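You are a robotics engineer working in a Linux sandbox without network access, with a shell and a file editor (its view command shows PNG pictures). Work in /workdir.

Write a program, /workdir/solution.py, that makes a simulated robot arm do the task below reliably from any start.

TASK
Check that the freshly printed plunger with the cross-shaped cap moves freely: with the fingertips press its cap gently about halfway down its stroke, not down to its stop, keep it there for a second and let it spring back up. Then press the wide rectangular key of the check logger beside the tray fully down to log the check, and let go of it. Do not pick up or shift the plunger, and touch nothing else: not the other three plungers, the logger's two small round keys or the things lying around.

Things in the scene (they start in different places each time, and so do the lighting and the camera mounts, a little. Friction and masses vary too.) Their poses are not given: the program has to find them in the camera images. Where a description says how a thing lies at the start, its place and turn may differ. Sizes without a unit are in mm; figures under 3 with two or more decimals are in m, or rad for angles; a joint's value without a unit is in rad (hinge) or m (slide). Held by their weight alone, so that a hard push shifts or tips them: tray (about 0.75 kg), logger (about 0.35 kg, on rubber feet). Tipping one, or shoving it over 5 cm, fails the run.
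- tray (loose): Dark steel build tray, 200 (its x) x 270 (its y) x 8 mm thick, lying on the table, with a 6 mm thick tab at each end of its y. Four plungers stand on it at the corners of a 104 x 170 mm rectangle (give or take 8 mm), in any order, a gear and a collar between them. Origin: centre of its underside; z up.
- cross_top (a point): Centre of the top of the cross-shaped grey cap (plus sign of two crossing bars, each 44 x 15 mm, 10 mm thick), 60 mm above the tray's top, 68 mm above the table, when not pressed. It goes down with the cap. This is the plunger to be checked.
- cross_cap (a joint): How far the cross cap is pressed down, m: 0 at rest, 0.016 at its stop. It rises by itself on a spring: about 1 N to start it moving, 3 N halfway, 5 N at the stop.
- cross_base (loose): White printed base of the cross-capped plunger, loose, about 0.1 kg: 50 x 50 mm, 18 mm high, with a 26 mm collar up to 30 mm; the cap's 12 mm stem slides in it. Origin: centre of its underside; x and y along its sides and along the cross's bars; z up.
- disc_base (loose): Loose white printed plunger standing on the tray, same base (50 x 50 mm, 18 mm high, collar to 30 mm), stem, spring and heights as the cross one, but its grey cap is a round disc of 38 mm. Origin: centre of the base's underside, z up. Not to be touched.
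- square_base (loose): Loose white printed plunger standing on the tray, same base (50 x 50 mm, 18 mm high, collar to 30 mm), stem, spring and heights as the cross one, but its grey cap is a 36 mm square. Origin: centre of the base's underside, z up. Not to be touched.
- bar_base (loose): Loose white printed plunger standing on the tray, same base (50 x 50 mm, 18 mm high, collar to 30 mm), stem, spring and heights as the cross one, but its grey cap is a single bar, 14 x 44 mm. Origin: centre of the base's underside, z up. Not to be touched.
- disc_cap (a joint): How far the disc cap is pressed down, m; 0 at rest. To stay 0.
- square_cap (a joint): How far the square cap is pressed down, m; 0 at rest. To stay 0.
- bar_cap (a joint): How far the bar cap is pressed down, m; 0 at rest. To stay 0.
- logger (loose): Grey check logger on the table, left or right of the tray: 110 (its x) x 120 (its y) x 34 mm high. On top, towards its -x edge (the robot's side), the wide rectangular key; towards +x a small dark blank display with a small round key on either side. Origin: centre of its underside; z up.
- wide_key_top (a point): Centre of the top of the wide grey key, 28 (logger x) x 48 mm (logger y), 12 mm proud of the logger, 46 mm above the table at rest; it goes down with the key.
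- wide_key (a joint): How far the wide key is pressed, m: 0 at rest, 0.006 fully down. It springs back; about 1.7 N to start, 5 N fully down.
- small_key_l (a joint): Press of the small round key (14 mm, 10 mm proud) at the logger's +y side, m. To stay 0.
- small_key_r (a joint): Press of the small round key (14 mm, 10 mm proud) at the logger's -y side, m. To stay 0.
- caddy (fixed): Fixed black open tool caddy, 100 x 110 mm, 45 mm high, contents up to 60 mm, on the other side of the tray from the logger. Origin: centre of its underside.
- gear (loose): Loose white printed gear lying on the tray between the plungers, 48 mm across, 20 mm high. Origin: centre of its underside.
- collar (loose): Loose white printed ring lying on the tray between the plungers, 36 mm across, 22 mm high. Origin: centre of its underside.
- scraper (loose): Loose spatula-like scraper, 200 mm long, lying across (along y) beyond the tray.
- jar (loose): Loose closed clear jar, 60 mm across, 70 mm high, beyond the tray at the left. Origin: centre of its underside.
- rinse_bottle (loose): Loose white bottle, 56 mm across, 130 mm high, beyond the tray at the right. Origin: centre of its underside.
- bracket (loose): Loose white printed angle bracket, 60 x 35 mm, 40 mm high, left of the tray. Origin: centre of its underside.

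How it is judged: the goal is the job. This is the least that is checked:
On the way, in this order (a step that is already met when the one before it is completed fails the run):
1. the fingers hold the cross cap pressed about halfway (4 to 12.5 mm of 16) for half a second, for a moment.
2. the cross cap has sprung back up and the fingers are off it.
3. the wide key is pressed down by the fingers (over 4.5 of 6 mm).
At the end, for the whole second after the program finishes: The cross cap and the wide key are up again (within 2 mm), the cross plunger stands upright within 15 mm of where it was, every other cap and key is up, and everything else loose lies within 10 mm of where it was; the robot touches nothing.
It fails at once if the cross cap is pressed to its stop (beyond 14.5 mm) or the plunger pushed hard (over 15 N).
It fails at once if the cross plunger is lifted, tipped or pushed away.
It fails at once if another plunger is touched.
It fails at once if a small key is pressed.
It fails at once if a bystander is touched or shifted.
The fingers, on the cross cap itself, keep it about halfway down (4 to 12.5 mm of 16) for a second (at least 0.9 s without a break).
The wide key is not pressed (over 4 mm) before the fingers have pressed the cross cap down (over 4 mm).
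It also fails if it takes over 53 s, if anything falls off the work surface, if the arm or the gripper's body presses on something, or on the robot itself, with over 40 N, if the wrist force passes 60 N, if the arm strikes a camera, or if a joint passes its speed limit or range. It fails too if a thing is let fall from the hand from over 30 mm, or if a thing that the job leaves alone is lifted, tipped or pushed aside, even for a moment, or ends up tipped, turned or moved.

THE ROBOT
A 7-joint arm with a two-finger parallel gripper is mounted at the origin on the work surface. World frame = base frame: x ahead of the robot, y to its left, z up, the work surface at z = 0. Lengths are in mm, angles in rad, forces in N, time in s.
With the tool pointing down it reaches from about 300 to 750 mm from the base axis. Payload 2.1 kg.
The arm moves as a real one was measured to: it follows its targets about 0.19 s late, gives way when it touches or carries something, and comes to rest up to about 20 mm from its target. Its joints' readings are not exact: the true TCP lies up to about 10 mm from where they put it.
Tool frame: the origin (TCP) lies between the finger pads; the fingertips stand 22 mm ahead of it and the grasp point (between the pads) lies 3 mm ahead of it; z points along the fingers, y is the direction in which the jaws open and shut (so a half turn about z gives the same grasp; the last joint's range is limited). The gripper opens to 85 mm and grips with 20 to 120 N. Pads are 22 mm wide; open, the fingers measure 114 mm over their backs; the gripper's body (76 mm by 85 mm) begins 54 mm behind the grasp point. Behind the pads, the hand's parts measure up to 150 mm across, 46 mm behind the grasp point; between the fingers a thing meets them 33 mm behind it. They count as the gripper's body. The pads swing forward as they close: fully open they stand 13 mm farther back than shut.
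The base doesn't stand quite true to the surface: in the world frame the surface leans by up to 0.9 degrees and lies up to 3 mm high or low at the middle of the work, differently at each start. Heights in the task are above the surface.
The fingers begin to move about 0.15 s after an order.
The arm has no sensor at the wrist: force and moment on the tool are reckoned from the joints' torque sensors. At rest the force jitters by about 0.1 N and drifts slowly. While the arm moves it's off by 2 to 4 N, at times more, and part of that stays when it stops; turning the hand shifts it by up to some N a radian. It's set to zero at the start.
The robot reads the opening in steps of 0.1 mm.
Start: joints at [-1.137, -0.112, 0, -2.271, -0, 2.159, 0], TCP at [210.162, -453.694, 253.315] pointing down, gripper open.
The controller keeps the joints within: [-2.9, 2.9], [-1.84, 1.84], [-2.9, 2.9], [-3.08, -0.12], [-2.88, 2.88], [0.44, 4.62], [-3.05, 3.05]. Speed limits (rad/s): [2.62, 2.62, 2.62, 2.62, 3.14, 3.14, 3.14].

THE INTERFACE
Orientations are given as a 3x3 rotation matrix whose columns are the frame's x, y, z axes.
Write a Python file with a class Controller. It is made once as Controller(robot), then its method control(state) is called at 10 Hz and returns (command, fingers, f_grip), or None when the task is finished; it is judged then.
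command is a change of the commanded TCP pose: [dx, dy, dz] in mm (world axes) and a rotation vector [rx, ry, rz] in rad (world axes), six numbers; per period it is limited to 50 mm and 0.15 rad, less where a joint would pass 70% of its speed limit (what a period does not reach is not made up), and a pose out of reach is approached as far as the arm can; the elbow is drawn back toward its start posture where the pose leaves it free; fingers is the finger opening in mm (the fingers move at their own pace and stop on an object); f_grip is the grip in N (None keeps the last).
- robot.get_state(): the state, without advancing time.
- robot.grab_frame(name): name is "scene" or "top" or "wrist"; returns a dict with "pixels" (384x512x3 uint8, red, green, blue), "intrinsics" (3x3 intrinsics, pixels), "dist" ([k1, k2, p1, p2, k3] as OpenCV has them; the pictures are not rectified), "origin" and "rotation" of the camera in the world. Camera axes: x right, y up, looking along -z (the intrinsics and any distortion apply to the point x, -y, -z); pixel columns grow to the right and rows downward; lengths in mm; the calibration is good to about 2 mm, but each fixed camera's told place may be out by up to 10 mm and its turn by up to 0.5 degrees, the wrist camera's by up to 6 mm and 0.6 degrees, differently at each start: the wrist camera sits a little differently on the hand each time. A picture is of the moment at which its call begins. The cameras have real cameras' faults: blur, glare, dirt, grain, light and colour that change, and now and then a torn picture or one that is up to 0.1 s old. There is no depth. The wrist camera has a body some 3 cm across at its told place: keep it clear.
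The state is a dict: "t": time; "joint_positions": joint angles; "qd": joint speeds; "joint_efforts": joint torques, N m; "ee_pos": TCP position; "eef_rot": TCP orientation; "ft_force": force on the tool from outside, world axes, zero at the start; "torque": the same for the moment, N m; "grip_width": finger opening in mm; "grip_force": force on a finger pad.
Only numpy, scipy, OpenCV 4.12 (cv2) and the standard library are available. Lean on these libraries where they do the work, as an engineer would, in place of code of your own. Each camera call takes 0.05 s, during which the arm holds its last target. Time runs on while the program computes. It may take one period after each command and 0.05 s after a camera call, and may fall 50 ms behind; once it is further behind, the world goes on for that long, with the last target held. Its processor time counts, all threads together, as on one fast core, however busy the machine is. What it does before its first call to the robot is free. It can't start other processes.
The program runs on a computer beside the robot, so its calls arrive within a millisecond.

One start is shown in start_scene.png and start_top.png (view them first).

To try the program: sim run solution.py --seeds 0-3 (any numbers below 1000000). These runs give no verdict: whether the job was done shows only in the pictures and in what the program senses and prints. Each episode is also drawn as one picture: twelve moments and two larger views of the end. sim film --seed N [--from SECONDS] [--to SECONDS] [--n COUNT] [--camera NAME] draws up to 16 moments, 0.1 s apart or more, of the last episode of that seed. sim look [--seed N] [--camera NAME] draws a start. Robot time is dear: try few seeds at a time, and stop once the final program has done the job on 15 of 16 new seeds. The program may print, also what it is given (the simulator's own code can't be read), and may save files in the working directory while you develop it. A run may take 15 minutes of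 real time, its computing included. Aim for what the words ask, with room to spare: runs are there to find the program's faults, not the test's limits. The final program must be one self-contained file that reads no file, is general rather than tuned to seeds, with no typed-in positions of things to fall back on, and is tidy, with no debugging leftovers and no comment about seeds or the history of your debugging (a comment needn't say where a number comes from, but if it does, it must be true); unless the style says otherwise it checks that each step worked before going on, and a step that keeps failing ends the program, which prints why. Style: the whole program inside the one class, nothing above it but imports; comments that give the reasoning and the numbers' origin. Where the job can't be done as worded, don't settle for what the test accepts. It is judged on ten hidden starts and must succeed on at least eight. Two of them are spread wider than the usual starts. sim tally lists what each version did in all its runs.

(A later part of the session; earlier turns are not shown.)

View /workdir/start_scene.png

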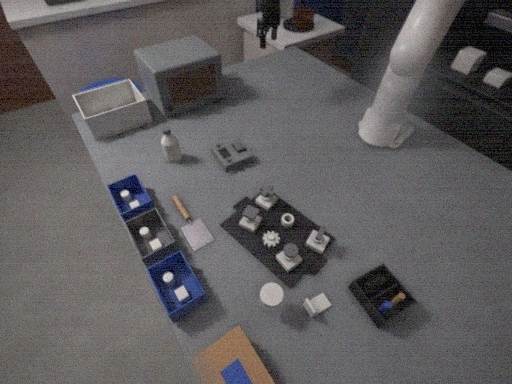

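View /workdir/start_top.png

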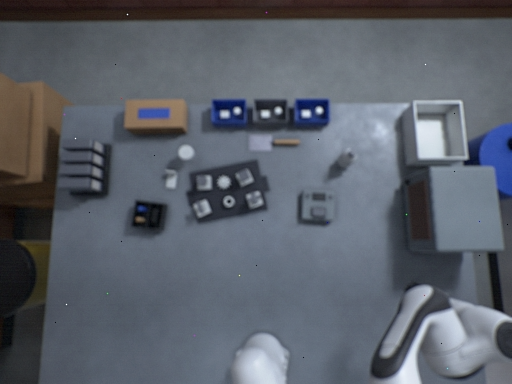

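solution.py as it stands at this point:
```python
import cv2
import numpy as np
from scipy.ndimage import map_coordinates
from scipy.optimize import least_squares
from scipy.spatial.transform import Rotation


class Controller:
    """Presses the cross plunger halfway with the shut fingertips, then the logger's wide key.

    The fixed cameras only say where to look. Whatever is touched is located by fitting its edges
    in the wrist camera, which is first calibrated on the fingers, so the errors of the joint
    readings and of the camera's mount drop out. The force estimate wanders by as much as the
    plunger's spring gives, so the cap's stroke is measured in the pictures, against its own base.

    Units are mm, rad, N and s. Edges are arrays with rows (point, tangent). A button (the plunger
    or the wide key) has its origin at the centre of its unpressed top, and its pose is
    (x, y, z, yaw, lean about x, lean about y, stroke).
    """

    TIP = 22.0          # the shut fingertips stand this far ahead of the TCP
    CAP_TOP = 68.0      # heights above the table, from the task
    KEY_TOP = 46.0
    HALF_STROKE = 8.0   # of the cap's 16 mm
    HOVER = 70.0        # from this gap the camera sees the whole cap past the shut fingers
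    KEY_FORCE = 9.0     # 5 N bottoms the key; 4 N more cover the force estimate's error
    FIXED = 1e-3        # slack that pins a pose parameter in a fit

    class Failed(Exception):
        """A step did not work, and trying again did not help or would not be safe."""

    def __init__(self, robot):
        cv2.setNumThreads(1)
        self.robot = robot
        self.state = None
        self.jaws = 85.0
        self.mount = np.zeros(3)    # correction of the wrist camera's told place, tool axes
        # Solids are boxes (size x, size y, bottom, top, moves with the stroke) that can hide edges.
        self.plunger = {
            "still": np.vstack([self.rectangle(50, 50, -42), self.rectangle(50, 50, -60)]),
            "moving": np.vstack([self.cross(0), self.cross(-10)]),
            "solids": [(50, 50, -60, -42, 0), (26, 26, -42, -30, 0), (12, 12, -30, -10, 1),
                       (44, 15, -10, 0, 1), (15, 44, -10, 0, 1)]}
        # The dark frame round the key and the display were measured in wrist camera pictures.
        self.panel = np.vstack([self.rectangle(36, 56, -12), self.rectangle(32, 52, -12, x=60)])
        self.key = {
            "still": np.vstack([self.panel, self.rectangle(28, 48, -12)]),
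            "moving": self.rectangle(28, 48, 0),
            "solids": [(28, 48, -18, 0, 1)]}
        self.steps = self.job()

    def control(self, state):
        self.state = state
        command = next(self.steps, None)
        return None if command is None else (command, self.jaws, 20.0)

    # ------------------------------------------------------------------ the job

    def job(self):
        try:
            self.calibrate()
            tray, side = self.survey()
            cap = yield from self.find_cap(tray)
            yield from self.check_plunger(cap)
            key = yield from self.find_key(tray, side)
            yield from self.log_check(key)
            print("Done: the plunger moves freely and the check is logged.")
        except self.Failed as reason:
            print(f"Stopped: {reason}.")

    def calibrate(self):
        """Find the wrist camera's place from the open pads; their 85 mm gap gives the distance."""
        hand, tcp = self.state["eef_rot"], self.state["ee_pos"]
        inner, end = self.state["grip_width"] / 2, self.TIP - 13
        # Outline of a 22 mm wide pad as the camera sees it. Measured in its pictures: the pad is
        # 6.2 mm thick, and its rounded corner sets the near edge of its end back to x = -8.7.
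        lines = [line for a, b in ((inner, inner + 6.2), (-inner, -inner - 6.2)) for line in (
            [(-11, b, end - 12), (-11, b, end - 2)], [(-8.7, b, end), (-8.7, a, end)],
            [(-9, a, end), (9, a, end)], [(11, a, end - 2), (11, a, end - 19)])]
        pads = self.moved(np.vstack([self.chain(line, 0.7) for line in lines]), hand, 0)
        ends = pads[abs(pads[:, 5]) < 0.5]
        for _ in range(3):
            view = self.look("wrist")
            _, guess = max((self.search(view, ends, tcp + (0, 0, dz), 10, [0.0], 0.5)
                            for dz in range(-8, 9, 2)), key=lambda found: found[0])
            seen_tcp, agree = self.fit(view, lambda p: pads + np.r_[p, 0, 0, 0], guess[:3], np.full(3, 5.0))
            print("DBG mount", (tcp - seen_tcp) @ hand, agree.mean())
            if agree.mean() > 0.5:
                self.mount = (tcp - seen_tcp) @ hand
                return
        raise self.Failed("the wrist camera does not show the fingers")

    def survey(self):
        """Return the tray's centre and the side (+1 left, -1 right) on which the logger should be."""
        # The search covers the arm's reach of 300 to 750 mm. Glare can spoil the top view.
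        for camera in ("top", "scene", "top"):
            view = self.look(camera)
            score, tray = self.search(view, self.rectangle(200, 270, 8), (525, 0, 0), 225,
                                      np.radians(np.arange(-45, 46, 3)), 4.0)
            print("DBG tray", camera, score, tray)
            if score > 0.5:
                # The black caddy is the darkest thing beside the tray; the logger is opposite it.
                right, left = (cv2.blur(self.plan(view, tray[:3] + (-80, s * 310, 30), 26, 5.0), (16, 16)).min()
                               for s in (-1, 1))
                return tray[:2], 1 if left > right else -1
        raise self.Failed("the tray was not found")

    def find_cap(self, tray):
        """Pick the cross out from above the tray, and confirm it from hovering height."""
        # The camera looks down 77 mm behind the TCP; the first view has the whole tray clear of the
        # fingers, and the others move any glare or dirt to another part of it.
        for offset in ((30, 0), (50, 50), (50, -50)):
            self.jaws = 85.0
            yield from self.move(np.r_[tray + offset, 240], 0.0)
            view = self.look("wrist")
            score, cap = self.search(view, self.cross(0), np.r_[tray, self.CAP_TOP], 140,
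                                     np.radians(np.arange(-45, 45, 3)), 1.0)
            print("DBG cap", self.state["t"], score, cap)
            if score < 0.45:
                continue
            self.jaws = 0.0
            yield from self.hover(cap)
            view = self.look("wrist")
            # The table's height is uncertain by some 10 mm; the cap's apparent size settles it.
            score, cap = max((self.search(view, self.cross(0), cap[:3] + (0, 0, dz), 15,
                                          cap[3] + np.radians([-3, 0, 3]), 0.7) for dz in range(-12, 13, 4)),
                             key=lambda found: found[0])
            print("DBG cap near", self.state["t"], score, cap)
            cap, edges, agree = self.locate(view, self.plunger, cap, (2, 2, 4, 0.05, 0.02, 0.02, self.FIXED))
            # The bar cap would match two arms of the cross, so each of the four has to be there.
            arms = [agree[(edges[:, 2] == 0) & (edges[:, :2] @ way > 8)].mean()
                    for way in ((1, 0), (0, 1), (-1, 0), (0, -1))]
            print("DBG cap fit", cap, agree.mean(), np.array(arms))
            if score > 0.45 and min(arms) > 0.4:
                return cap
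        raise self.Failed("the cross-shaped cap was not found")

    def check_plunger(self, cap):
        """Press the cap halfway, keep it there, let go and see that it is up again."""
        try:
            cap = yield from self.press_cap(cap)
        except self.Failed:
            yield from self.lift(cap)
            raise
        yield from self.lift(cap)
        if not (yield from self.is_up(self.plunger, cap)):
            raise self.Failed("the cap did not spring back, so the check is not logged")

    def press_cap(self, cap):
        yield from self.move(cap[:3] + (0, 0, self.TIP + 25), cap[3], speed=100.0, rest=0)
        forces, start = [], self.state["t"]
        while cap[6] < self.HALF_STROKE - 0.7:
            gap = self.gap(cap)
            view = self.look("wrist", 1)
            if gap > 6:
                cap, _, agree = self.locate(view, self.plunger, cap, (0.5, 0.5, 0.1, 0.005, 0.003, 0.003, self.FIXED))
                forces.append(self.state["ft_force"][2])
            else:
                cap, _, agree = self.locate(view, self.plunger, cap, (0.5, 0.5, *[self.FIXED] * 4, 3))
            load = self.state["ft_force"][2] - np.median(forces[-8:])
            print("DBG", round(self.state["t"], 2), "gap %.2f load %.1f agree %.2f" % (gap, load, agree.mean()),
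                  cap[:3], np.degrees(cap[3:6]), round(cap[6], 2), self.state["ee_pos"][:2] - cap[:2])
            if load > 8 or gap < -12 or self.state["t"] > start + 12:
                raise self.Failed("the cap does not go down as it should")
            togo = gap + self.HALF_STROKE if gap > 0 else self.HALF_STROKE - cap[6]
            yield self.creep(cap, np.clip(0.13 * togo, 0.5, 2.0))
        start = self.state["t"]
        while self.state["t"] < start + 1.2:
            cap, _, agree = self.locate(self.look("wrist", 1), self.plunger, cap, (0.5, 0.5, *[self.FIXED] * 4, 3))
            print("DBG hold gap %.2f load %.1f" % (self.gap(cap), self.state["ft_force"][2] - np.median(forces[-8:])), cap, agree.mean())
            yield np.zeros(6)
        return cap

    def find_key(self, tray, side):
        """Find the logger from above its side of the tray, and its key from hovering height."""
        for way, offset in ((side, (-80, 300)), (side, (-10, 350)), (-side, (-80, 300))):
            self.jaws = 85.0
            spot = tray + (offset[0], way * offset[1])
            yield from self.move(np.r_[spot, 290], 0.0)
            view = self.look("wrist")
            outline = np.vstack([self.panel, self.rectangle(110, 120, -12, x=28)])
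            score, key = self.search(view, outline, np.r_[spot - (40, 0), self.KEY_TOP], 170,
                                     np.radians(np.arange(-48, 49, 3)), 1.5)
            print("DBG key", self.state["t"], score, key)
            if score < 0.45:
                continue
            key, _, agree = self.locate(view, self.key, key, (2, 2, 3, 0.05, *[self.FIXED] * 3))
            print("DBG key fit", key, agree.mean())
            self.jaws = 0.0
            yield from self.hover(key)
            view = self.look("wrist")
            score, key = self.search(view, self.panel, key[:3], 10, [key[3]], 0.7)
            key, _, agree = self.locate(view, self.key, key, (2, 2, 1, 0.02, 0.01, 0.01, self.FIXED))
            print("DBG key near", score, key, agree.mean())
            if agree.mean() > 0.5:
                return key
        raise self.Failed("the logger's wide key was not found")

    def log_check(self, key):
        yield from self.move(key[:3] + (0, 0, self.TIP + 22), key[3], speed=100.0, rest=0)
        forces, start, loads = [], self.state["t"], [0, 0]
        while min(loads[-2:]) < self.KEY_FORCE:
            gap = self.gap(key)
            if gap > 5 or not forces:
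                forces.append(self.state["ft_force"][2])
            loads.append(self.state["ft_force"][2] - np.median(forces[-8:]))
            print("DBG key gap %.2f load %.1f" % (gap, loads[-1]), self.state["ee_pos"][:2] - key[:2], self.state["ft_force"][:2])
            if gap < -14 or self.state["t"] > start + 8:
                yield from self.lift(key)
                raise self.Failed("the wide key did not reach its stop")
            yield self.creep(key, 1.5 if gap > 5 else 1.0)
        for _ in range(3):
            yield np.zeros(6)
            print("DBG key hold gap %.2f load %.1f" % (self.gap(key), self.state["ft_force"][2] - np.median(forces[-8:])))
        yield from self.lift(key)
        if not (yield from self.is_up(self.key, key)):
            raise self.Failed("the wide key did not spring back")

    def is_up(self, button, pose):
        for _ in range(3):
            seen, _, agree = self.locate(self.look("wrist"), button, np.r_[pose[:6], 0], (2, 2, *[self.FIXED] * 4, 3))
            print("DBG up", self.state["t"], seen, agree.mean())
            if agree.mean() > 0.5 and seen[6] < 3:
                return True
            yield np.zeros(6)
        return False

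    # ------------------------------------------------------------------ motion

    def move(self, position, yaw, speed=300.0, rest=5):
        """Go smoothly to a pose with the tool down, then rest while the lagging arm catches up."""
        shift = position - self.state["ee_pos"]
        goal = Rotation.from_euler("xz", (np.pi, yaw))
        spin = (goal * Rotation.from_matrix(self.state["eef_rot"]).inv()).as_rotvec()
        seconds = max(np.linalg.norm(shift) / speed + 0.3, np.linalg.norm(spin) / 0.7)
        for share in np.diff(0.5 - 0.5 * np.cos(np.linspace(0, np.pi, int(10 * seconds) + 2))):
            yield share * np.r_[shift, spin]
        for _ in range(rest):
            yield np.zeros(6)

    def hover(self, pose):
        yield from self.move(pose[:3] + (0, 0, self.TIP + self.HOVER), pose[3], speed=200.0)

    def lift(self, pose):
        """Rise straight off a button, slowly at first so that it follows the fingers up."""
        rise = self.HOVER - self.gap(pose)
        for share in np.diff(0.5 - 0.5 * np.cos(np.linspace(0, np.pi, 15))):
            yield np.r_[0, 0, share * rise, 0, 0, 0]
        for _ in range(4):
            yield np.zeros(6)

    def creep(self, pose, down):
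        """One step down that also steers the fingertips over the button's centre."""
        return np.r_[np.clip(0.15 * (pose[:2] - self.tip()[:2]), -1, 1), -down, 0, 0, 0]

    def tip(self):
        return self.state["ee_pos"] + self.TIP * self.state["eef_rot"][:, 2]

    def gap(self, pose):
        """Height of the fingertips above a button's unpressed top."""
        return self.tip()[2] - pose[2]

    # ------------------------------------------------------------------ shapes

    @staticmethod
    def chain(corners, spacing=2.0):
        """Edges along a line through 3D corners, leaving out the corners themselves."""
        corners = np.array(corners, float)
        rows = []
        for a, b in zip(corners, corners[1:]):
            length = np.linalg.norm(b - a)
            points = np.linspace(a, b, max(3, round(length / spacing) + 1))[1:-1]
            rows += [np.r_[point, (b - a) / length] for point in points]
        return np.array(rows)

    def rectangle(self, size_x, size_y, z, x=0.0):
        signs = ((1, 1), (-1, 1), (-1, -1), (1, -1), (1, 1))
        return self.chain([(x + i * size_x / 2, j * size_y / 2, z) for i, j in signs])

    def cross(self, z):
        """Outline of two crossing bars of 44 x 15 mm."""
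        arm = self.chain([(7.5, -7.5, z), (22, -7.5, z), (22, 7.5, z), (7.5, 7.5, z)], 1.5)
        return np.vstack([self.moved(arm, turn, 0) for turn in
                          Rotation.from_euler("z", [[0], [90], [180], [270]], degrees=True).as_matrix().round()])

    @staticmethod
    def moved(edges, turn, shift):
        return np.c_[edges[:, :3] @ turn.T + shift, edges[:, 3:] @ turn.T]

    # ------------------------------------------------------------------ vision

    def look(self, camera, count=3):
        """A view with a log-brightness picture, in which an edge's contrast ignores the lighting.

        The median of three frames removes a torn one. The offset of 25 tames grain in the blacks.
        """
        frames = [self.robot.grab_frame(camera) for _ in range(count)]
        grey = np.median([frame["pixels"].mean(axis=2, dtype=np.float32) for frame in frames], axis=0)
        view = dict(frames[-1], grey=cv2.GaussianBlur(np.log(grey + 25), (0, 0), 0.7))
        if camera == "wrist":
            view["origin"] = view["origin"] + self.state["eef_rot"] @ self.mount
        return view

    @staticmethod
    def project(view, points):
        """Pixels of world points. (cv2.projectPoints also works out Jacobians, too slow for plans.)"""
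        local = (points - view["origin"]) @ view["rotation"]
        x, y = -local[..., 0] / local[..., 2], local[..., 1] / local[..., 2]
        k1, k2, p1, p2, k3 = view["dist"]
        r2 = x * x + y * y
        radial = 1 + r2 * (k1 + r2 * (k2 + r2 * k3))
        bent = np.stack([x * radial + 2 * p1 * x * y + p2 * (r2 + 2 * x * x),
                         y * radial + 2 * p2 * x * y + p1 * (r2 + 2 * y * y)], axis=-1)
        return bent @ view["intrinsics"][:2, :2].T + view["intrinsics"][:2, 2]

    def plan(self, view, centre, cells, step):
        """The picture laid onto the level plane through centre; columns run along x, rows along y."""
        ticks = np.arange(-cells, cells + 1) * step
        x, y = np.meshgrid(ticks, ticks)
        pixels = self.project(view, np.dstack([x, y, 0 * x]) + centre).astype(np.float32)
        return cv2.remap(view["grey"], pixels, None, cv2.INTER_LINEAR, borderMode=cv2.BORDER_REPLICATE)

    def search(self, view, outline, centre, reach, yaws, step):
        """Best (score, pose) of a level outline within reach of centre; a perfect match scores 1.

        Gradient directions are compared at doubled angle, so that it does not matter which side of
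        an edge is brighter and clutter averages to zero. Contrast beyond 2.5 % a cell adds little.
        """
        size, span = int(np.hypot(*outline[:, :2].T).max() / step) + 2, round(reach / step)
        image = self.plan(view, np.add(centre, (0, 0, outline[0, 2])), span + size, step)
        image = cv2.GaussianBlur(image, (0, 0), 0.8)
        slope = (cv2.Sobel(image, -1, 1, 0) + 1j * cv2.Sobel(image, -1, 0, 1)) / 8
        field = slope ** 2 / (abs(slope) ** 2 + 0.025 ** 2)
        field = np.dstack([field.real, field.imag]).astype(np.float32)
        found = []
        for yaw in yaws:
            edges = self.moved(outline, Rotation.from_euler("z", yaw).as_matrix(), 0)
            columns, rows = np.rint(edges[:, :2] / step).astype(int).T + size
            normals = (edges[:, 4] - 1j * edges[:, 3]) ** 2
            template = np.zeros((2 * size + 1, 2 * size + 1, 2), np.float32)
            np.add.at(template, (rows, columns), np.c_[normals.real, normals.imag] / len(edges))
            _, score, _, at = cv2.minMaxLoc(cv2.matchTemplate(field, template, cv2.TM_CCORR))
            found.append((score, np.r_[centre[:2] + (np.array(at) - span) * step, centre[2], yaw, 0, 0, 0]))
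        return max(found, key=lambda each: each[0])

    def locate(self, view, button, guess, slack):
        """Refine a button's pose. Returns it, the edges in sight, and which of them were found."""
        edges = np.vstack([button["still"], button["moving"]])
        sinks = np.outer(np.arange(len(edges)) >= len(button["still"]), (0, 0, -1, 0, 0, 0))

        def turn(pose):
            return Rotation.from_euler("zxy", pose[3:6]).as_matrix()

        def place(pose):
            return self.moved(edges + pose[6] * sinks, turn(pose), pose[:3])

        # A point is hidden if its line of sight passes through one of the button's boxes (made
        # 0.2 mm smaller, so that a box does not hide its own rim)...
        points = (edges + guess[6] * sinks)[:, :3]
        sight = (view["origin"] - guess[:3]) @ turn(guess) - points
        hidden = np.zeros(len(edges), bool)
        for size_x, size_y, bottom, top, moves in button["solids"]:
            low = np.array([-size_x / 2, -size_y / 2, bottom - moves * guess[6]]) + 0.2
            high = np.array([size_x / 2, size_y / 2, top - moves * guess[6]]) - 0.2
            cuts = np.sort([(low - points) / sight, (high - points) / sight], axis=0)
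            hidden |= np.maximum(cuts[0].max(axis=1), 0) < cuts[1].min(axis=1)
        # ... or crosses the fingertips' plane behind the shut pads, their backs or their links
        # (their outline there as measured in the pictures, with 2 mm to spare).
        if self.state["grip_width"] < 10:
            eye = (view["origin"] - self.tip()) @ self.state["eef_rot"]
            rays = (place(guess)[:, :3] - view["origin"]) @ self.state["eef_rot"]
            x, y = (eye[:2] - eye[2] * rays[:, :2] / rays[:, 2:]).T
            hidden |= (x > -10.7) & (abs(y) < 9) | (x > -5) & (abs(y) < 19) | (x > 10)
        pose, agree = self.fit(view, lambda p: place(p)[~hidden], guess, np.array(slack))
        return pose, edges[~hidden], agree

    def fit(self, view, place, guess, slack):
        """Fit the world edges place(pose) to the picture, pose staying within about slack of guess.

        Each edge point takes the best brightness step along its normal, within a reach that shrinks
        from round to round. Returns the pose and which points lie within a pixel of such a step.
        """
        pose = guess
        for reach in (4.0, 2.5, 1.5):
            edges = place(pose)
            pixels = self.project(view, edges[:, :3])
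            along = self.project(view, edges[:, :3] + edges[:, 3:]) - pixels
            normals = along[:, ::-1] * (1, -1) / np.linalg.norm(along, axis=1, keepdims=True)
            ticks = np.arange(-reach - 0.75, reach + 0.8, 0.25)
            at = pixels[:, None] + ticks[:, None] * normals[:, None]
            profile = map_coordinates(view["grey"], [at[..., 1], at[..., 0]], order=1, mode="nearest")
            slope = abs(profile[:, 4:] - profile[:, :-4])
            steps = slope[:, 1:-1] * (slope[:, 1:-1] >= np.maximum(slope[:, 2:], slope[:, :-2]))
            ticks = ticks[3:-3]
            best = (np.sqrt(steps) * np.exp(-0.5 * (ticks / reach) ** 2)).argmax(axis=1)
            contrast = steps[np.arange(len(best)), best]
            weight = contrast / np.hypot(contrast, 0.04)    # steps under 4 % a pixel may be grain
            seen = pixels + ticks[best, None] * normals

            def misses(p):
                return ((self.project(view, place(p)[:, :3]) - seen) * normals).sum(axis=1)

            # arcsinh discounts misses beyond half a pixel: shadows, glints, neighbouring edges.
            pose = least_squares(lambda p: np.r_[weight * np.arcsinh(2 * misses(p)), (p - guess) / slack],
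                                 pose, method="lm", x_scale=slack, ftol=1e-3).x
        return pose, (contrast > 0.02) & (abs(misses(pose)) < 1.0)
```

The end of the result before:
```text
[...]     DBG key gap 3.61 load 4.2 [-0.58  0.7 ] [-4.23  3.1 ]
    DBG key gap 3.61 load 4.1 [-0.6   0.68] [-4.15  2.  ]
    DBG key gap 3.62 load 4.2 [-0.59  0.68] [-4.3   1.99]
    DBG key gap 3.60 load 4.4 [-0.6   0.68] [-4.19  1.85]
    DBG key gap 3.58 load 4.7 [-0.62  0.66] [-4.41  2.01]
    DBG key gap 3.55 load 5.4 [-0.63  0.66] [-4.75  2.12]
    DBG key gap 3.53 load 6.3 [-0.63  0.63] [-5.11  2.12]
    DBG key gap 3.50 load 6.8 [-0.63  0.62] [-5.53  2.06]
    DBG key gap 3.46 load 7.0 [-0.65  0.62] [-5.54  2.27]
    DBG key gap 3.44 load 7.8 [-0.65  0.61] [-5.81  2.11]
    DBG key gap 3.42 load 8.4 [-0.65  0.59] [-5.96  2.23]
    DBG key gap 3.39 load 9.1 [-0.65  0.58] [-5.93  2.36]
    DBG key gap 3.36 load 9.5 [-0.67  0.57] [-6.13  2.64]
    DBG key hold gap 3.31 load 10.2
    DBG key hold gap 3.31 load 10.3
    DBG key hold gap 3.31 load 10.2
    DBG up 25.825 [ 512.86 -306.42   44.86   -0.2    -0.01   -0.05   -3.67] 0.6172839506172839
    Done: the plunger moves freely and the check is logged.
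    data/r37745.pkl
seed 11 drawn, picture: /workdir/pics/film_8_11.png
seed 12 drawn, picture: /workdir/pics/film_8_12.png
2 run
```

```bash
cd /workdir; cat > tl.py <<'E'
import pickle,cv2,numpy as np,time,glob
from scipy.spatial.transform import Rotation
from solution import Controller
np.set_printoptions(precision=2,suppress=True,linewidth=200)
class Fake:
    def grab_frame(s,n): return s.q.pop(0)
def view(c,fr,i,n=3):
    c.robot.q=[f[1] for f in fr[i:i+n]];c.state=fr[i][2];return c.look(fr[i][0],n)
def draw(c,v,pts,k=3,ok=None,half=(100,130),gain=1.3):
    im=cv2.convertScaleAbs(cv2.resize(v['pixels'][...,::-1],None,fx=k,fy=k,interpolation=cv2.INTER_CUBIC),alpha=gain);uv=(c.project(v,pts[:,:3])+.5)*k-.5
    for j,p in enumerate(uv): cv2.circle(im,tuple(np.rint(p).astype(int)),1,(0,255,0) if ok is None or ok[j] else (0,0,255),-1)
    m=(uv.max(0)+uv.min(0))/2
    return cv2.getRectSubPix(im,(half[1]*2,half[0]*2),tuple(m))
def world(c,e,p): return c.moved(e,Rotation.from_euler('zxy',p[3:6]).as_matrix(),p[:3])
E
cat > t4.py <<'E'
from tl import *
F=1e-3;ims=[]
for p,m,items in (('r01939',[-3.87,1.24,-1.21],[(9,3,'plunger',[546.2,-213.09,83.2,.06,.01,0,0]),(9,3,'plunger',[549,-214,73,.06,.01,0,0]),(30,1,'plunger',[548,-213,73,.06,.01,0,0])]),
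  ('r37745',[3.05,-.86,4.17],[(9,3,'plunger',[712.56,114.29,73.86,-.35,-.02,-.02,0]),(24,1,'plunger',[711.35,115.6,74.45,-.35,-.02,-.03,0]),(-6,3,'key',[513.46,-305.94,44.86,-.2,-.01,-.05,0])])):
    fr,log=pickle.load(open(f'data/{p}.pkl','rb'));c=Controller(Fake());c.mount=np.array(m)
    for j,(i,n,b,g) in enumerate(items):
        v=view(c,fr,i%len(fr),n);pose,e,ok=c.locate(v,getattr(c,b),np.array(g),(2,2,4,.05,.02,.02,F));print(pose,ok.mean())
        ims.append(draw(c,v,world(c,e,pose),5 if b=='plunger' else 3,ok,(330,300)))
cv2.imwrite('pics/a.png',np.vstack([np.hstack(ims[:3]),np.hstack(ims[3:])]))
E
python3 t4.py
```

View /workdir/pics/a.png

```text
[ 546.9  -213.08   82.24    0.06    0.01    0.01    0.  ] 0.6304347826086957
[ 551.76 -212.7    69.56    0.06   -0.01   -0.01   -0.  ] 0.9741379310344828
[ 547.99 -211.92   68.33    0.07   -0.01   -0.01   -0.  ] 0.5941176470588235
[712.52 114.35  74.05  -0.35  -0.02  -0.02  -0.  ] 0.9047619047619048
[710.98 115.94  75.6   -0.35  -0.03  -0.03  -0.  ] 0.9473684210526315
[ 513.18 -305.91   44.71   -0.2    -0.02   -0.1     0.  ] 0.8860759493670886
```

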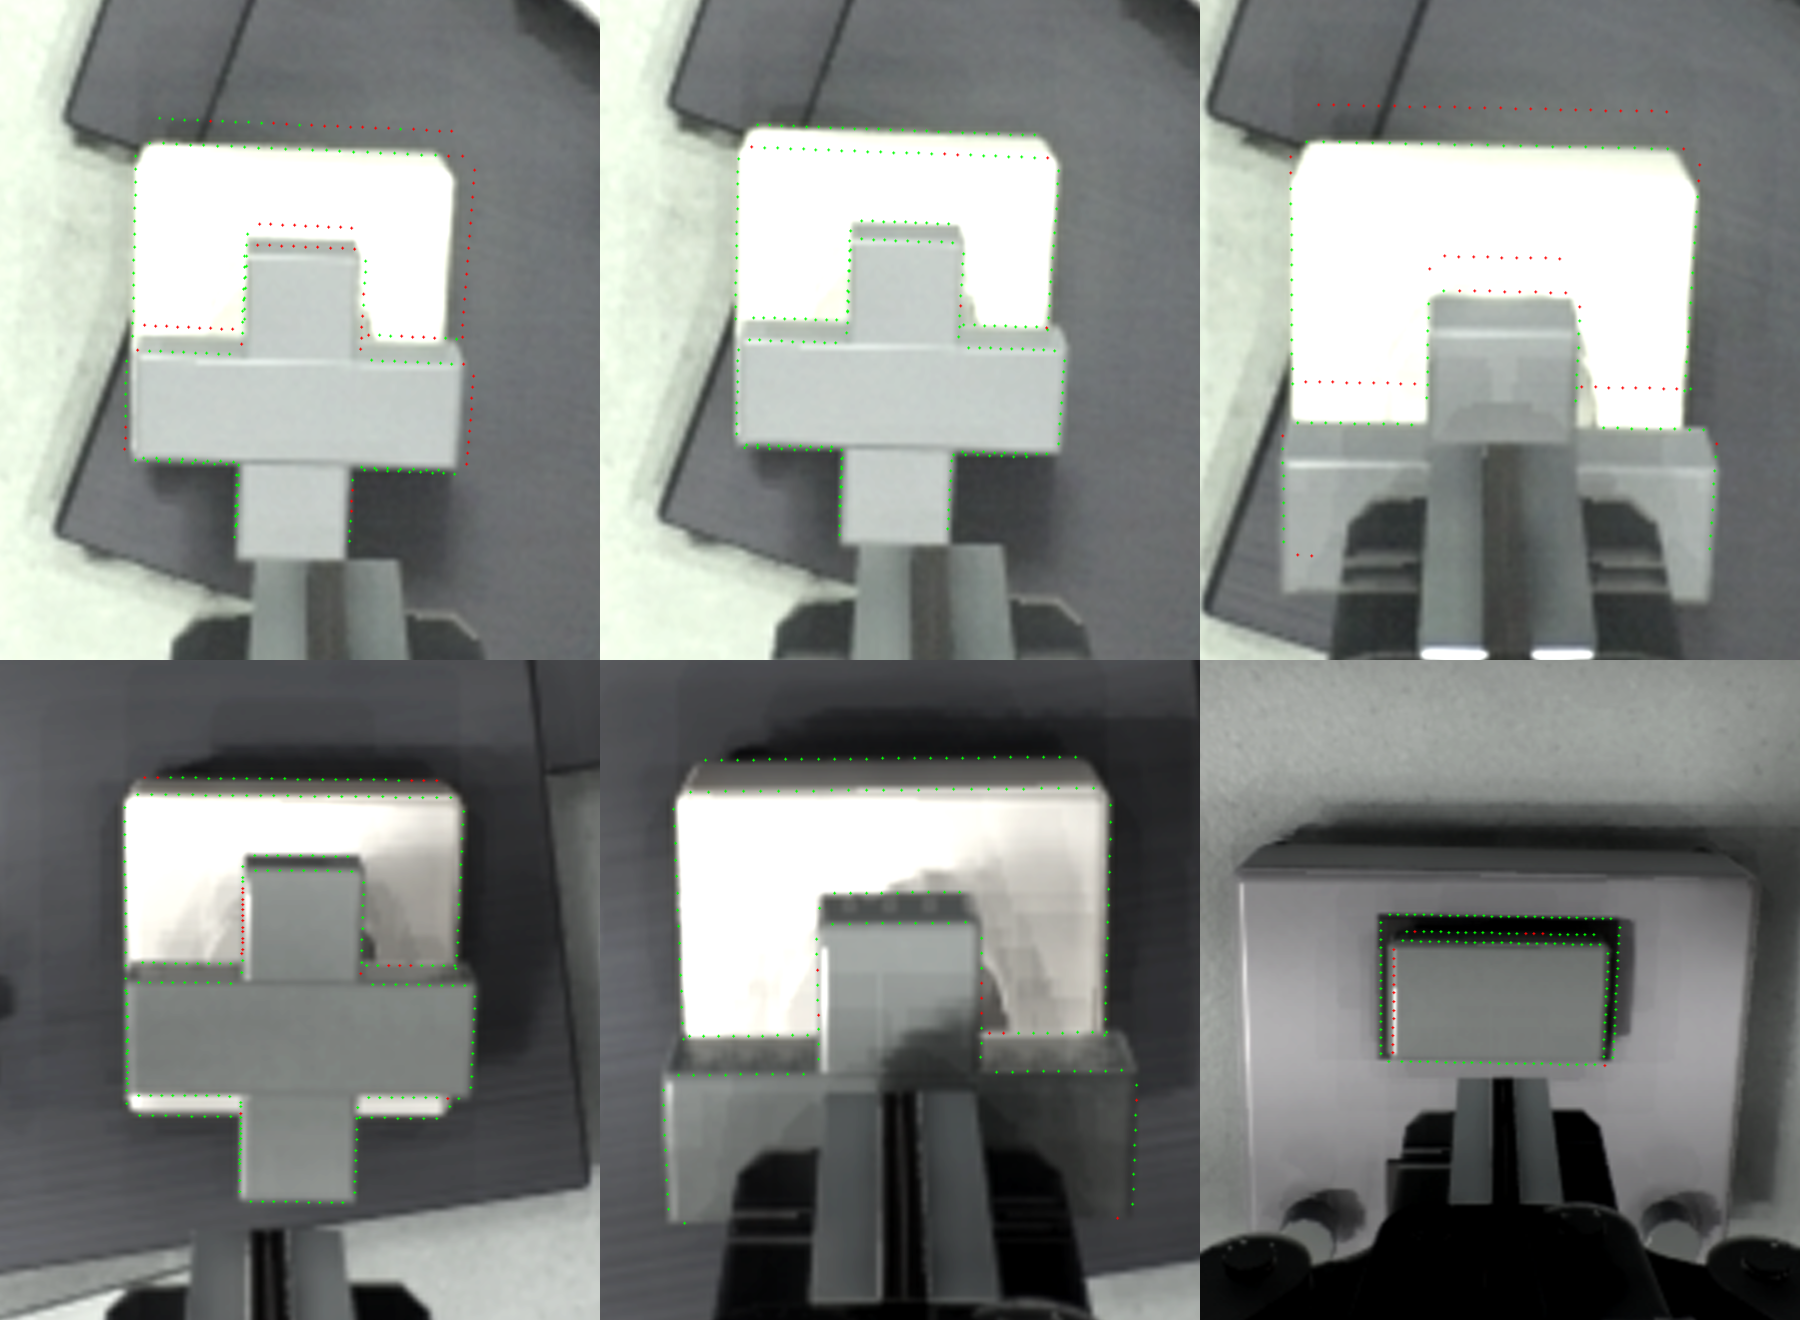

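```bash
cd /workdir; python3 - <<'E'
s=open('solution.py').read()
a=s.index('    def find_cap(');b=s.index('    # ------------------------------------------------------------------ motion')
s=s[:a]+'''    def find_cap(self, tray):
        """Pick the cross out from above the tray, and confirm it from hovering height."""
        # The camera looks down from 77 mm behind the TCP. The first view has the whole tray clear of
        # the fingers; the others move any glare or dirt to another part of it.
        for offset in ((30, 0), (50, 50), (50, -50)):
            self.jaws = self.OPEN
            yield from self.move(np.r_[tray + offset, 240], 0.0)
            score, cap = self.search(self.look("wrist"), self.cross(0), np.r_[tray, self.CAP_TOP], 140,
                                     np.radians(np.arange(-45, 45, 3)), 1.0)
            print("DBG cap", self.state["t"], score, cap)
            if score < self.MATCH:
                continue
            self.jaws = self.SHUT
            yield from self.hover(cap)
            cap, edges, agree = self.acquire(self.plunger, self.cross(0), cap)
            # The bar cap would match two arms of the cross, so each of the four has to be there.
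            arms = [agree[(edges[:, 2] == 0) & (edges[:, :2] @ way > 8)].sum()
                    / max(1, np.sum((edges[:, 2] == 0) & (edges[:, :2] @ way > 8)))
                    for way in ((1, 0), (0, 1), (-1, 0), (0, -1))]
            print("DBG cap fit", self.state["t"], cap, agree.mean(), np.array(arms))
            if agree.mean() > self.AGREE and min(arms) > 0.3:
                return cap
        raise self.Failed("the cross-shaped cap was not found")

    def check_plunger(self, cap):
        """Press the cap halfway, keep it there, let go and see that it is up again."""
        yield from self.press_and_release(self.press_cap(cap), cap)
        yield from self.confirm_up(self.plunger, self.cross(0), cap, "the cross cap")

    def press_cap(self, cap):
        """Go down until the pictures show half the stroke, then stand still for over a second."""
        yield from self.move(cap[:3] + (0, 0, self.TIP + self.RUN_IN), cap[3], speed=100.0, rest=0)
        forces, start = [], self.state["t"]
        while cap[6] < self.HALF_STROKE - 1.0:
            gap = self.gap(cap)
            view = self.look("wrist", 1)
            if gap > 5:
                cap, _, agree = self.locate(view, self.plunger, cap, self.APPROACHING)
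                forces.append(self.state["ft_force"][2])
            else:
                cap, _, agree = self.locate(view, self.plunger, cap, self.PRESSING)
            load = self.state["ft_force"][2] - np.median(forces[-8:])
            print("DBG", round(self.state["t"], 2), "gap %.2f load %.1f agree %.2f" % (gap, load, agree.mean()),
                  cap[:3], np.degrees(cap[3:6]), round(cap[6], 2), self.tip()[:2] - cap[:2])
            if load > 8 or gap < -11 or self.state["t"] > start + 12:
                raise self.Failed("the cap does not go down as it should")
            togo = gap + self.HALF_STROKE if gap > 0 else self.HALF_STROKE - cap[6]
            yield self.creep(cap, np.clip(0.17 * togo, 0.7, 2.0))
        start = self.state["t"]
        while self.state["t"] < start + 1.2:
            cap, _, agree = self.locate(self.look("wrist", 1), self.plunger, cap, self.PRESSING)
            print("DBG hold gap %.2f load %.1f" % (self.gap(cap), self.state["ft_force"][2] - np.median(forces[-8:])), cap, agree.mean())
            yield np.zeros(6)

    def find_key(self, tray, side):
        """Find the logger from above its side of the tray, and its key from hovering height."""
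        outline = np.vstack([self.panel, self.rectangle(110, 120, -12, x=28)])
        self.jaws = self.OPEN   # shut fingers would hide the display
        for way, offset in ((side, (-80, 300)), (side, (-10, 350)), (-side, (-80, 300))):
            spot = tray + (offset[0], way * offset[1])
            yield from self.move(np.r_[spot, 290], 0.0)
            score, key = self.search(self.look("wrist"), outline, np.r_[spot - (40, 0), self.KEY_TOP], 170,
                                     np.radians(np.arange(-48, 49, 3)), 1.5)
            print("DBG key", self.state["t"], score, key)
            if score < self.MATCH:
                continue
            yield from self.hover(key)
            key, _, agree = self.acquire(self.key, self.panel, key)
            print("DBG key fit", key, agree.mean())
            if agree.mean() > self.AGREE:
                return key
        raise self.Failed("the logger's wide key was not found")

    def log_check(self, key):
        """Press the wide key to its stop, let go and see that it is up again."""
        self.jaws = self.SHUT
        yield from self.press_and_release(self.press_key(key), key)
        self.jaws = self.OPEN
        for _ in range(6):
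            yield np.zeros(6)
        yield from self.confirm_up(self.key, self.panel, key, "the wide key")

    def press_key(self, key):
        yield from self.move(key[:3] + (0, 0, self.TIP + self.RUN_IN), key[3], speed=100.0, rest=0)
        forces, gaps, start = [], [], self.state["t"]
        while True:
            gaps.append(self.gap(key))
            if gaps[-1] > 10 or not forces:
                forces.append(self.state["ft_force"][2])
            load = self.state["ft_force"][2] - np.median(forces[-8:])
            print("DBG key gap %.2f load %.1f" % (gaps[-1], load), self.tip()[:2] - key[:2], self.state["ft_force"][:2])
            if load > self.KEY_FORCE and np.ptp(gaps[-4:]) < 0.4:
                break
            if load > 2 * self.KEY_FORCE or gaps[-1] < -16 or self.state["t"] > start + 8:
                raise self.Failed("the wide key did not reach its stop")
            yield self.creep(key, 1.5)
        for _ in range(2):
            yield np.zeros(6)
            print("DBG key hold gap %.2f load %.1f" % (self.gap(key), self.state["ft_force"][2] - np.median(forces[-8:])))

    def press_and_release(self, press, pose):
        """Carry out a press, and take the fingers off whether or not it worked."""
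        try:
            yield from press
        except self.Failed:
            yield from self.lift(pose)
            raise
        yield from self.lift(pose)

    def confirm_up(self, button, outline, pose, name):
        for _ in range(3):
            view = self.look("wrist")
            seen, _, agree = max((self.locate(view, button, pose + (dx, 0, 0, 0, 0, 0, stroke), self.RELEASED)
                                  for dx in (-2, 0, 2) for stroke in (0, 6)), key=lambda fit: fit[2].mean())
            print("DBG up", self.state["t"], seen, agree.mean())
            if agree.mean() > self.AGREE and seen[6] < 3:
                return
            yield np.zeros(6)
        raise self.Failed(f"{name} was not seen to spring back")

'''+s[b:]
s=s.replace('''    FIXED = 1e-3        # slack that pins a pose parameter in a fit
''','''    RUN_IN = 25.0
    OPEN, SHUT = 85.0, 0.0
    MATCH = 0.45
    AGREE = 0.55
    PIN = 1e-5
    ACQUIRING = (2, 2, 4, 0.05, 0.01, 0.01, PIN)
    APPROACHING = (0.5, 0.5, 0.3, 0.005, 0.003, 0.003, PIN)
    PRESSING = (0.5, 0.5, PIN, PIN, PIN, PIN, 3)
    RELEASED = (2, 2, 0.5, 0.01, PIN, PIN, 3)
''').replace('KEY_FORCE = 9.0','KEY_FORCE = 7.5').replace('self.jaws = 85.0','self.jaws = self.OPEN')
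s=s.replace('''    def locate(''','''    def acquire(self, button, outline, guess):
        """Locate a button from hovering height when its own height is still uncertain.

        Table and joint readings together may be out by over 10 mm, and a fit that starts so far off
        can take a lower rim for an upper one. So fits start from a range of heights, each also
        2 mm farther from the camera, and the one that explains most edges wins.
        """
        view = self.look("wrist")
        fits = []
        for rise in range(-12, 13, 4):
            _, pose = self.search(view, outline, guess[:3] + (0, 0, rise), 15,
                                  guess[3] + np.radians([-3, 0, 3]), 0.8)
            away = np.r_[np.cos(pose[3]), np.sin(pose[3]), np.zeros(5)]
            fits += [self.locate(view, button, pose + shift * away, self.ACQUIRING) for shift in (0, 2)]
        print("DBG acq", [(round(float(f[0][2]), 1), round(float(f[2].mean()), 2)) for f in fits])
        return self.locate(view, button, max(fits, key=lambda fit: fit[2].mean())[0], self.ACQUIRING)

    def locate(''')
s=s.replace("return pose, (contrast > 0.02) & (abs(misses(pose)) < 1.0)","return pose, weight * np.exp(-0.5 * misses(pose) ** 2)")
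open('solution.py','w').write(s)
E
cat > t5.py <<'E'
from tl import *
for p,m,g,last in (('r01939',[-3.87,1.24,-1.21],[551,-214,68,.1,0,0,0],None),('r37745',[3.05,-.86,4.17],[718,112,68,-.37,0,0,0],-12)):
    fr,log=pickle.load(open(f'data/{p}.pkl','rb'));c=Controller(Fake());c.mount=np.array(m)
    c.robot.q=[f[1] for f in fr[9:12]];c.state=fr[9][2];t=time.time()
    cap,e,ag=c.acquire(c.plunger,c.cross(0),np.array(g));print(cap,ag.mean(),time.time()-t);cap0=cap
    for i in range(12,len(fr)+(last or 0)):
        v=view(c,fr,i,1);gap=c.gap(cap);t=time.time()
        cap,e,ag=c.locate(v,c.plunger,cap,c.APPROACHING if gap>5 else c.PRESSING)
        print('%.2f'%gap,cap[:3],np.degrees(cap[3:6]),'%.2f sum %.2f ag %.2f t %.3f'%(cap[6],cap[6]+gap,ag.mean(),time.time()-t))
    if last:
        c.robot.q=[f[1] for f in fr[-12:-9]];c.state=fr[-12][2];list(c.confirm_up(c.plunger,0,cap0,''))
E
python3 t5.py
```

```text
DBG acq [(69.0, 0.85), (68.9, 0.84), (69.1, 0.85), (69.0, 0.85), (69.2, 0.85), (69.1, 0.85), (69.3, 0.85), (69.2, 0.84), (69.3, 0.85), (69.3, 0.84), (69.6, 0.85), (69.4, 0.84), (83.3, 0.6), (69.5, 0.84)]
[ 551.88 -212.71   69.24    0.06   -0.01   -0.01   -0.  ] 0.8457096445538108 0.253232479095459
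47.29 [ 551.98 -212.31   69.53] [ 3.62 -0.64 -0.92] -0.00 sum 47.29 ag 0.78 t 0.010
40.25 [ 551.82 -212.19   69.6 ] [ 3.67 -0.7  -1.11] -0.00 sum 40.25 ag 0.82 t 0.010
38.42 [ 551.73 -212.11   69.65] [ 3.79 -0.73 -1.28] -0.00 sum 38.42 ag 0.84 t 0.009
37.54 [ 551.63 -212.14   69.84] [ 3.76 -0.72 -1.31] -0.00 sum 37.54 ag 0.85 t 0.010
35.90 [ 551.62 -212.11   69.88] [ 3.84 -0.71 -1.29] -0.00 sum 35.90 ag 0.85 t 0.009
33.97 [ 551.6  -212.1    69.96] [ 3.66 -0.69 -1.35] -0.00 sum 33.97 ag 0.81 t 0.009
31.87 [ 551.63 -212.06   70.03] [ 3.55 -0.76 -1.3 ] -0.00 sum 31.87 ag 0.82 t 0.010
29.76 [ 551.62 -212.01   70.03] [ 3.63 -0.83 -1.36] -0.00 sum 29.76 ag 0.83 t 0.009
27.78 [ 551.59 -211.97   69.99] [ 3.77 -0.87 -1.4 ] -0.00 sum 27.78 ag 0.82 t 0.010
25.87 [ 551.56 -211.83   69.85] [ 3.64 -0.97 -1.45] -0.00 sum 25.87 ag 0.83 t 0.010
24.02 [ 551.55 -211.91   69.91] [ 3.65 -0.95 -1.5 ] -0.00 sum 24.02 ag 0.82 t 0.011
21.98 [ 551.51 -211.83   69.85] [ 3.71 -0.9  -1.57] -0.00 sum 21.98 ag 0.80 t 0.009
20.07 [ 551.6  -211.76   69.72] [ 3.84 -0.91 -1.49] -0.00 sum 20.07 ag 0.85 t 0.009
18.20 [ 551.59 -211.83   69.78] [ 3.7  -0.83 -1.45] -0.00 sum 18.20 ag 0.82 t 0.008
16.19 [ 551.55 -211.8    69.81] [ 3.71 -0.81 -1.48] -0.00 sum 16.19 ag 0.83 t 0.008
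14.35 [ 551.61 -211.7    69.73] [ 3.79 -0.82 -1.47] -0.00 sum 14.35 ag 0.82 t 0.009
12.89 [ 551.53 -211.81   69.85] [ 3.88 -0.79 -1.56] -0.00 sum 12.89 ag 0.83 t 0.009
11.50 [ 551.49 -211.75   69.88] [ 3.82 -0.74 -1.55] -0.00 sum 11.50 ag 0.84 t 0.010
10.37 [ 551.55 -211.68   69.74] [ 3.86 -0.76 -1.56] -0.00 sum 10.37 ag 0.83 t 0.014
9.41 [ 551.51 -211.76   69.82] [ 3.68 -0.75 -1.55] -0.00 sum 9.41 ag 0.81 t 0.015
8.19 [ 551.54 -211.68   69.78] [ 3.8  -0.79 -1.54] -0.00 sum 8.19 ag 0.82 t 0.012
7.06 [ 551.6  -211.6    69.69] [ 3.82 -0.86 -1.54] -0.00 sum 7.06 ag 0.83 t 0.010
5.99 [ 551.59 -211.7    69.75] [ 3.72 -0.71 -1.51] -0.00 sum 5.99 ag 0.81 t 0.012
4.77 [ 551.4  -211.7    69.75] [ 3.72 -0.71 -1.51] -0.84 sum 3.93 ag 0.81 t 0.012
3.59 [ 551.42 -211.65   69.75] [ 3.72 -0.71 -1.51] -0.72 sum 2.87 ag 0.81 t 0.009
2.40 [ 551.44 -211.71   69.75] [ 3.72 -0.71 -1.51] -0.67 sum 1.73 ag 0.83 t 0.011
1.56 [ 551.4  -211.67   69.75] [ 3.72 -0.71 -1.51] -0.26 sum 1.30 ag 0.83 t 0.009
1.39 [ 551.37 -211.65   69.75] [ 3.72 -0.71 -1.51] -0.12 sum 1.28 ag 0.84 t 0.008
0.78 [ 551.4  -211.65   69.75] [ 3.72 -0.71 -1.51] 0.55 sum 1.33 ag 0.82 t 0.008
DBG acq [(73.8, 0.86), (73.6, 0.85), (73.8, 0.86), (73.6, 0.62), (73.9, 0.85), (75.0, 0.68), (73.9, 0.86), (75.0, 0.69), (73.9, 0.85), (73.9, 0.85), (74.8, 0.77), (73.9, 0.85), (74.9, 0.77), (74.0, 0.85)]
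[712.53 114.34  74.01  -0.35  -0.02  -0.02  -0.  ] 0.8556660150174811 0.276409387588501
32.17 [711.87 115.05  74.52] [-20.31  -1.29  -1.42] -0.00 sum 32.17 ag 0.87 t 0.012
25.57 [711.62 115.1   74.4 ] [-20.1   -1.09  -1.6 ] -0.00 sum 25.57 ag 0.90 t 0.013
24.52 [711.58 115.16  74.54] [-20.15  -1.07  -1.55] -0.00 sum 24.52 ag 0.91 t 0.011
23.40 [711.51 115.2   74.83] [-20.16  -1.08  -1.66] -0.00 sum 23.40 ag 0.87 t 0.010
21.39 [711.48 115.26  74.74] [-20.06  -1.09  -1.78] -0.00 sum 21.39 ag 0.85 t 0.013
19.59 [711.34 115.33  74.74] [-20.13  -1.06  -1.62] -0.00 sum 19.59 ag 0.88 t 0.011
17.77 [711.33 115.37  74.7 ] [-20.07  -1.17  -1.81] -0.00 sum 17.77 ag 0.85 t 0.011
16.06 [711.32 115.39  74.79] [-20.01  -1.14  -1.74] -0.00 sum 16.06 ag 0.86 t 0.009
14.10 [711.29 115.41  74.8 ] [-20.22  -1.2   -1.81] -0.00 sum 14.10 ag 0.88 t 0.011
12.11 [711.29 115.55  74.86] [-20.21  -1.27  -1.8 ] -0.00 sum 12.11 ag 0.85 t 0.010
10.03 [711.28 115.62  74.89] [-19.88  -1.26  -1.78] -0.00 sum 10.03 ag 0.86 t 0.010
8.00 [711.24 115.66  75.04] [-19.99  -1.25  -1.72] -0.00 sum 8.00 ag 0.87 t 0.011
5.87 [711.14 115.78  75.12] [-20.05  -1.32  -1.73] -0.00 sum 5.87 ag 0.86 t 0.010
3.80 [711.03 115.87  75.12] [-20.05  -1.32  -1.73] -0.61 sum 3.19 ag 0.86 t 0.009
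1.88 [711.04 115.91  75.12] [-20.05  -1.32  -1.73] -0.33 sum 1.55 ag 0.85 t 0.008
0.85 [711.02 115.93  75.12] [-20.05  -1.32  -1.73] 0.38 sum 1.23 ag 0.86 t 0.008
0.59 [711.   115.95  75.12] [-20.05  -1.32  -1.73] 0.54 sum 1.13 ag 0.86 t 0.008
-0.13 [710.96 115.99  75.12] [-20.05  -1.32  -1.73] 1.16 sum 1.03 ag 0.85 t 0.008
-1.08 [710.99 116.01  75.12] [-20.05  -1.32  -1.73] 2.17 sum 1.09 ag 0.85 t 0.008
-1.91 [710.95 116.05  75.12] [-20.05  -1.32  -1.73] 2.86 sum 0.95 ag 0.86 t 0.009
-2.50 [710.91 116.08  75.12] [-20.05  -1.32  -1.73] 3.35 sum 0.84 ag 0.86 t 0.009
-2.98 [710.88 116.12  75.12] [-20.05  -1.32  -1.73] 3.76 sum 0.78 ag 0.85 t 0.009
-3.45 [710.88 116.11  75.12] [-20.05  -1.32  -1.73] 4.30 sum 0.85 ag 0.85 t 0.009
-3.91 [710.89 116.14  75.12] [-20.05  -1.32  -1.73] 4.79 sum 0.88 ag 0.86 t 0.009
-4.33 [710.89 116.15  75.12] [-20.05  -1.32  -1.73] 5.22 sum 0.88 ag 0.86 t 0.008
-4.70 [710.88 116.16  75.12] [-20.05  -1.32  -1.73] 5.60 sum 0.90 ag 0.86 t 0.008
-5.03 [710.85 116.18  75.12] [-20.05  -1.32  -1.73] 5.86 sum 0.83 ag 0.87 t 0.008
-5.36 [710.86 116.19  75.12] [-20.05  -1.32  -1.73] 6.23 sum 0.87 ag 0.87 t 0.008
-5.66 [710.84 116.21  75.12] [-20.05  -1.32  -1.73] 6.52 sum 0.86 ag 0.87 t 0.009
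-5.98 [710.87 116.2   75.12] [-20.05  -1.32  -1.73] 6.98 sum 1.00 ag 0.87 t 0.009
-6.30 [710.86 116.22  75.12] [-20.05  -1.32  -1.73] 7.27 sum 0.97 ag 0.87 t 0.009
-6.61 [710.86 116.22  75.12] [-20.05  -1.32  -1.73] 7.63 sum 1.02 ag 0.86 t 0.010
-6.94 [710.82 116.26  75.12] [-20.05  -1.32  -1.73] 7.87 sum 0.93 ag 0.86 t 0.009
-7.25 [710.81 116.27  75.12] [-20.05  -1.32  -1.73] 8.18 sum 0.93 ag 0.86 t 0.009
-7.57 [710.8  116.28  75.12] [-20.05  -1.32  -1.73] 8.50 sum 0.93 ag 0.85 t 0.009
-7.91 [710.78 116.27  75.12] [-20.05  -1.32  -1.73] 8.82 sum 0.92 ag 0.85 t 0.009
-8.21 [710.8  116.3   75.12] [-20.05  -1.32  -1.73] 9.13 sum 0.92 ag 0.85 t 0.009
-8.52 [710.8  116.3   75.12] [-20.05  -1.32  -1.73] 9.50 sum 0.98 ag 0.85 t 0.008
-8.64 [710.8  116.3   75.12] [-20.05  -1.32  -1.73] 9.66 sum 1.02 ag 0.85 t 0.008
-8.64 [710.83 116.28  75.12] [-20.05  -1.32  -1.73] 9.73 sum 1.09 ag 0.85 t 0.008
-8.65 [710.82 116.28  75.12] [-20.05  -1.32  -1.73] 9.74 sum 1.09 ag 0.85 t 0.008
-8.66 [710.83 116.29  75.12] [-20.05  -1.32  -1.73] 9.75 sum 1.09 ag 0.86 t 0.008
-8.67 [710.81 116.26  75.12] [-20.05  -1.32  -1.73] 9.76 sum 1.09 ag 0.86 t 0.008
-8.66 [710.81 116.25  75.12] [-20.05  -1.32  -1.73] 9.77 sum 1.11 ag 0.85 t 0.008
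DBG up 14.6917 [714.98 116.6   73.95  -0.35  -0.02  -0.02  -0.51] 0.9065858789226267
```

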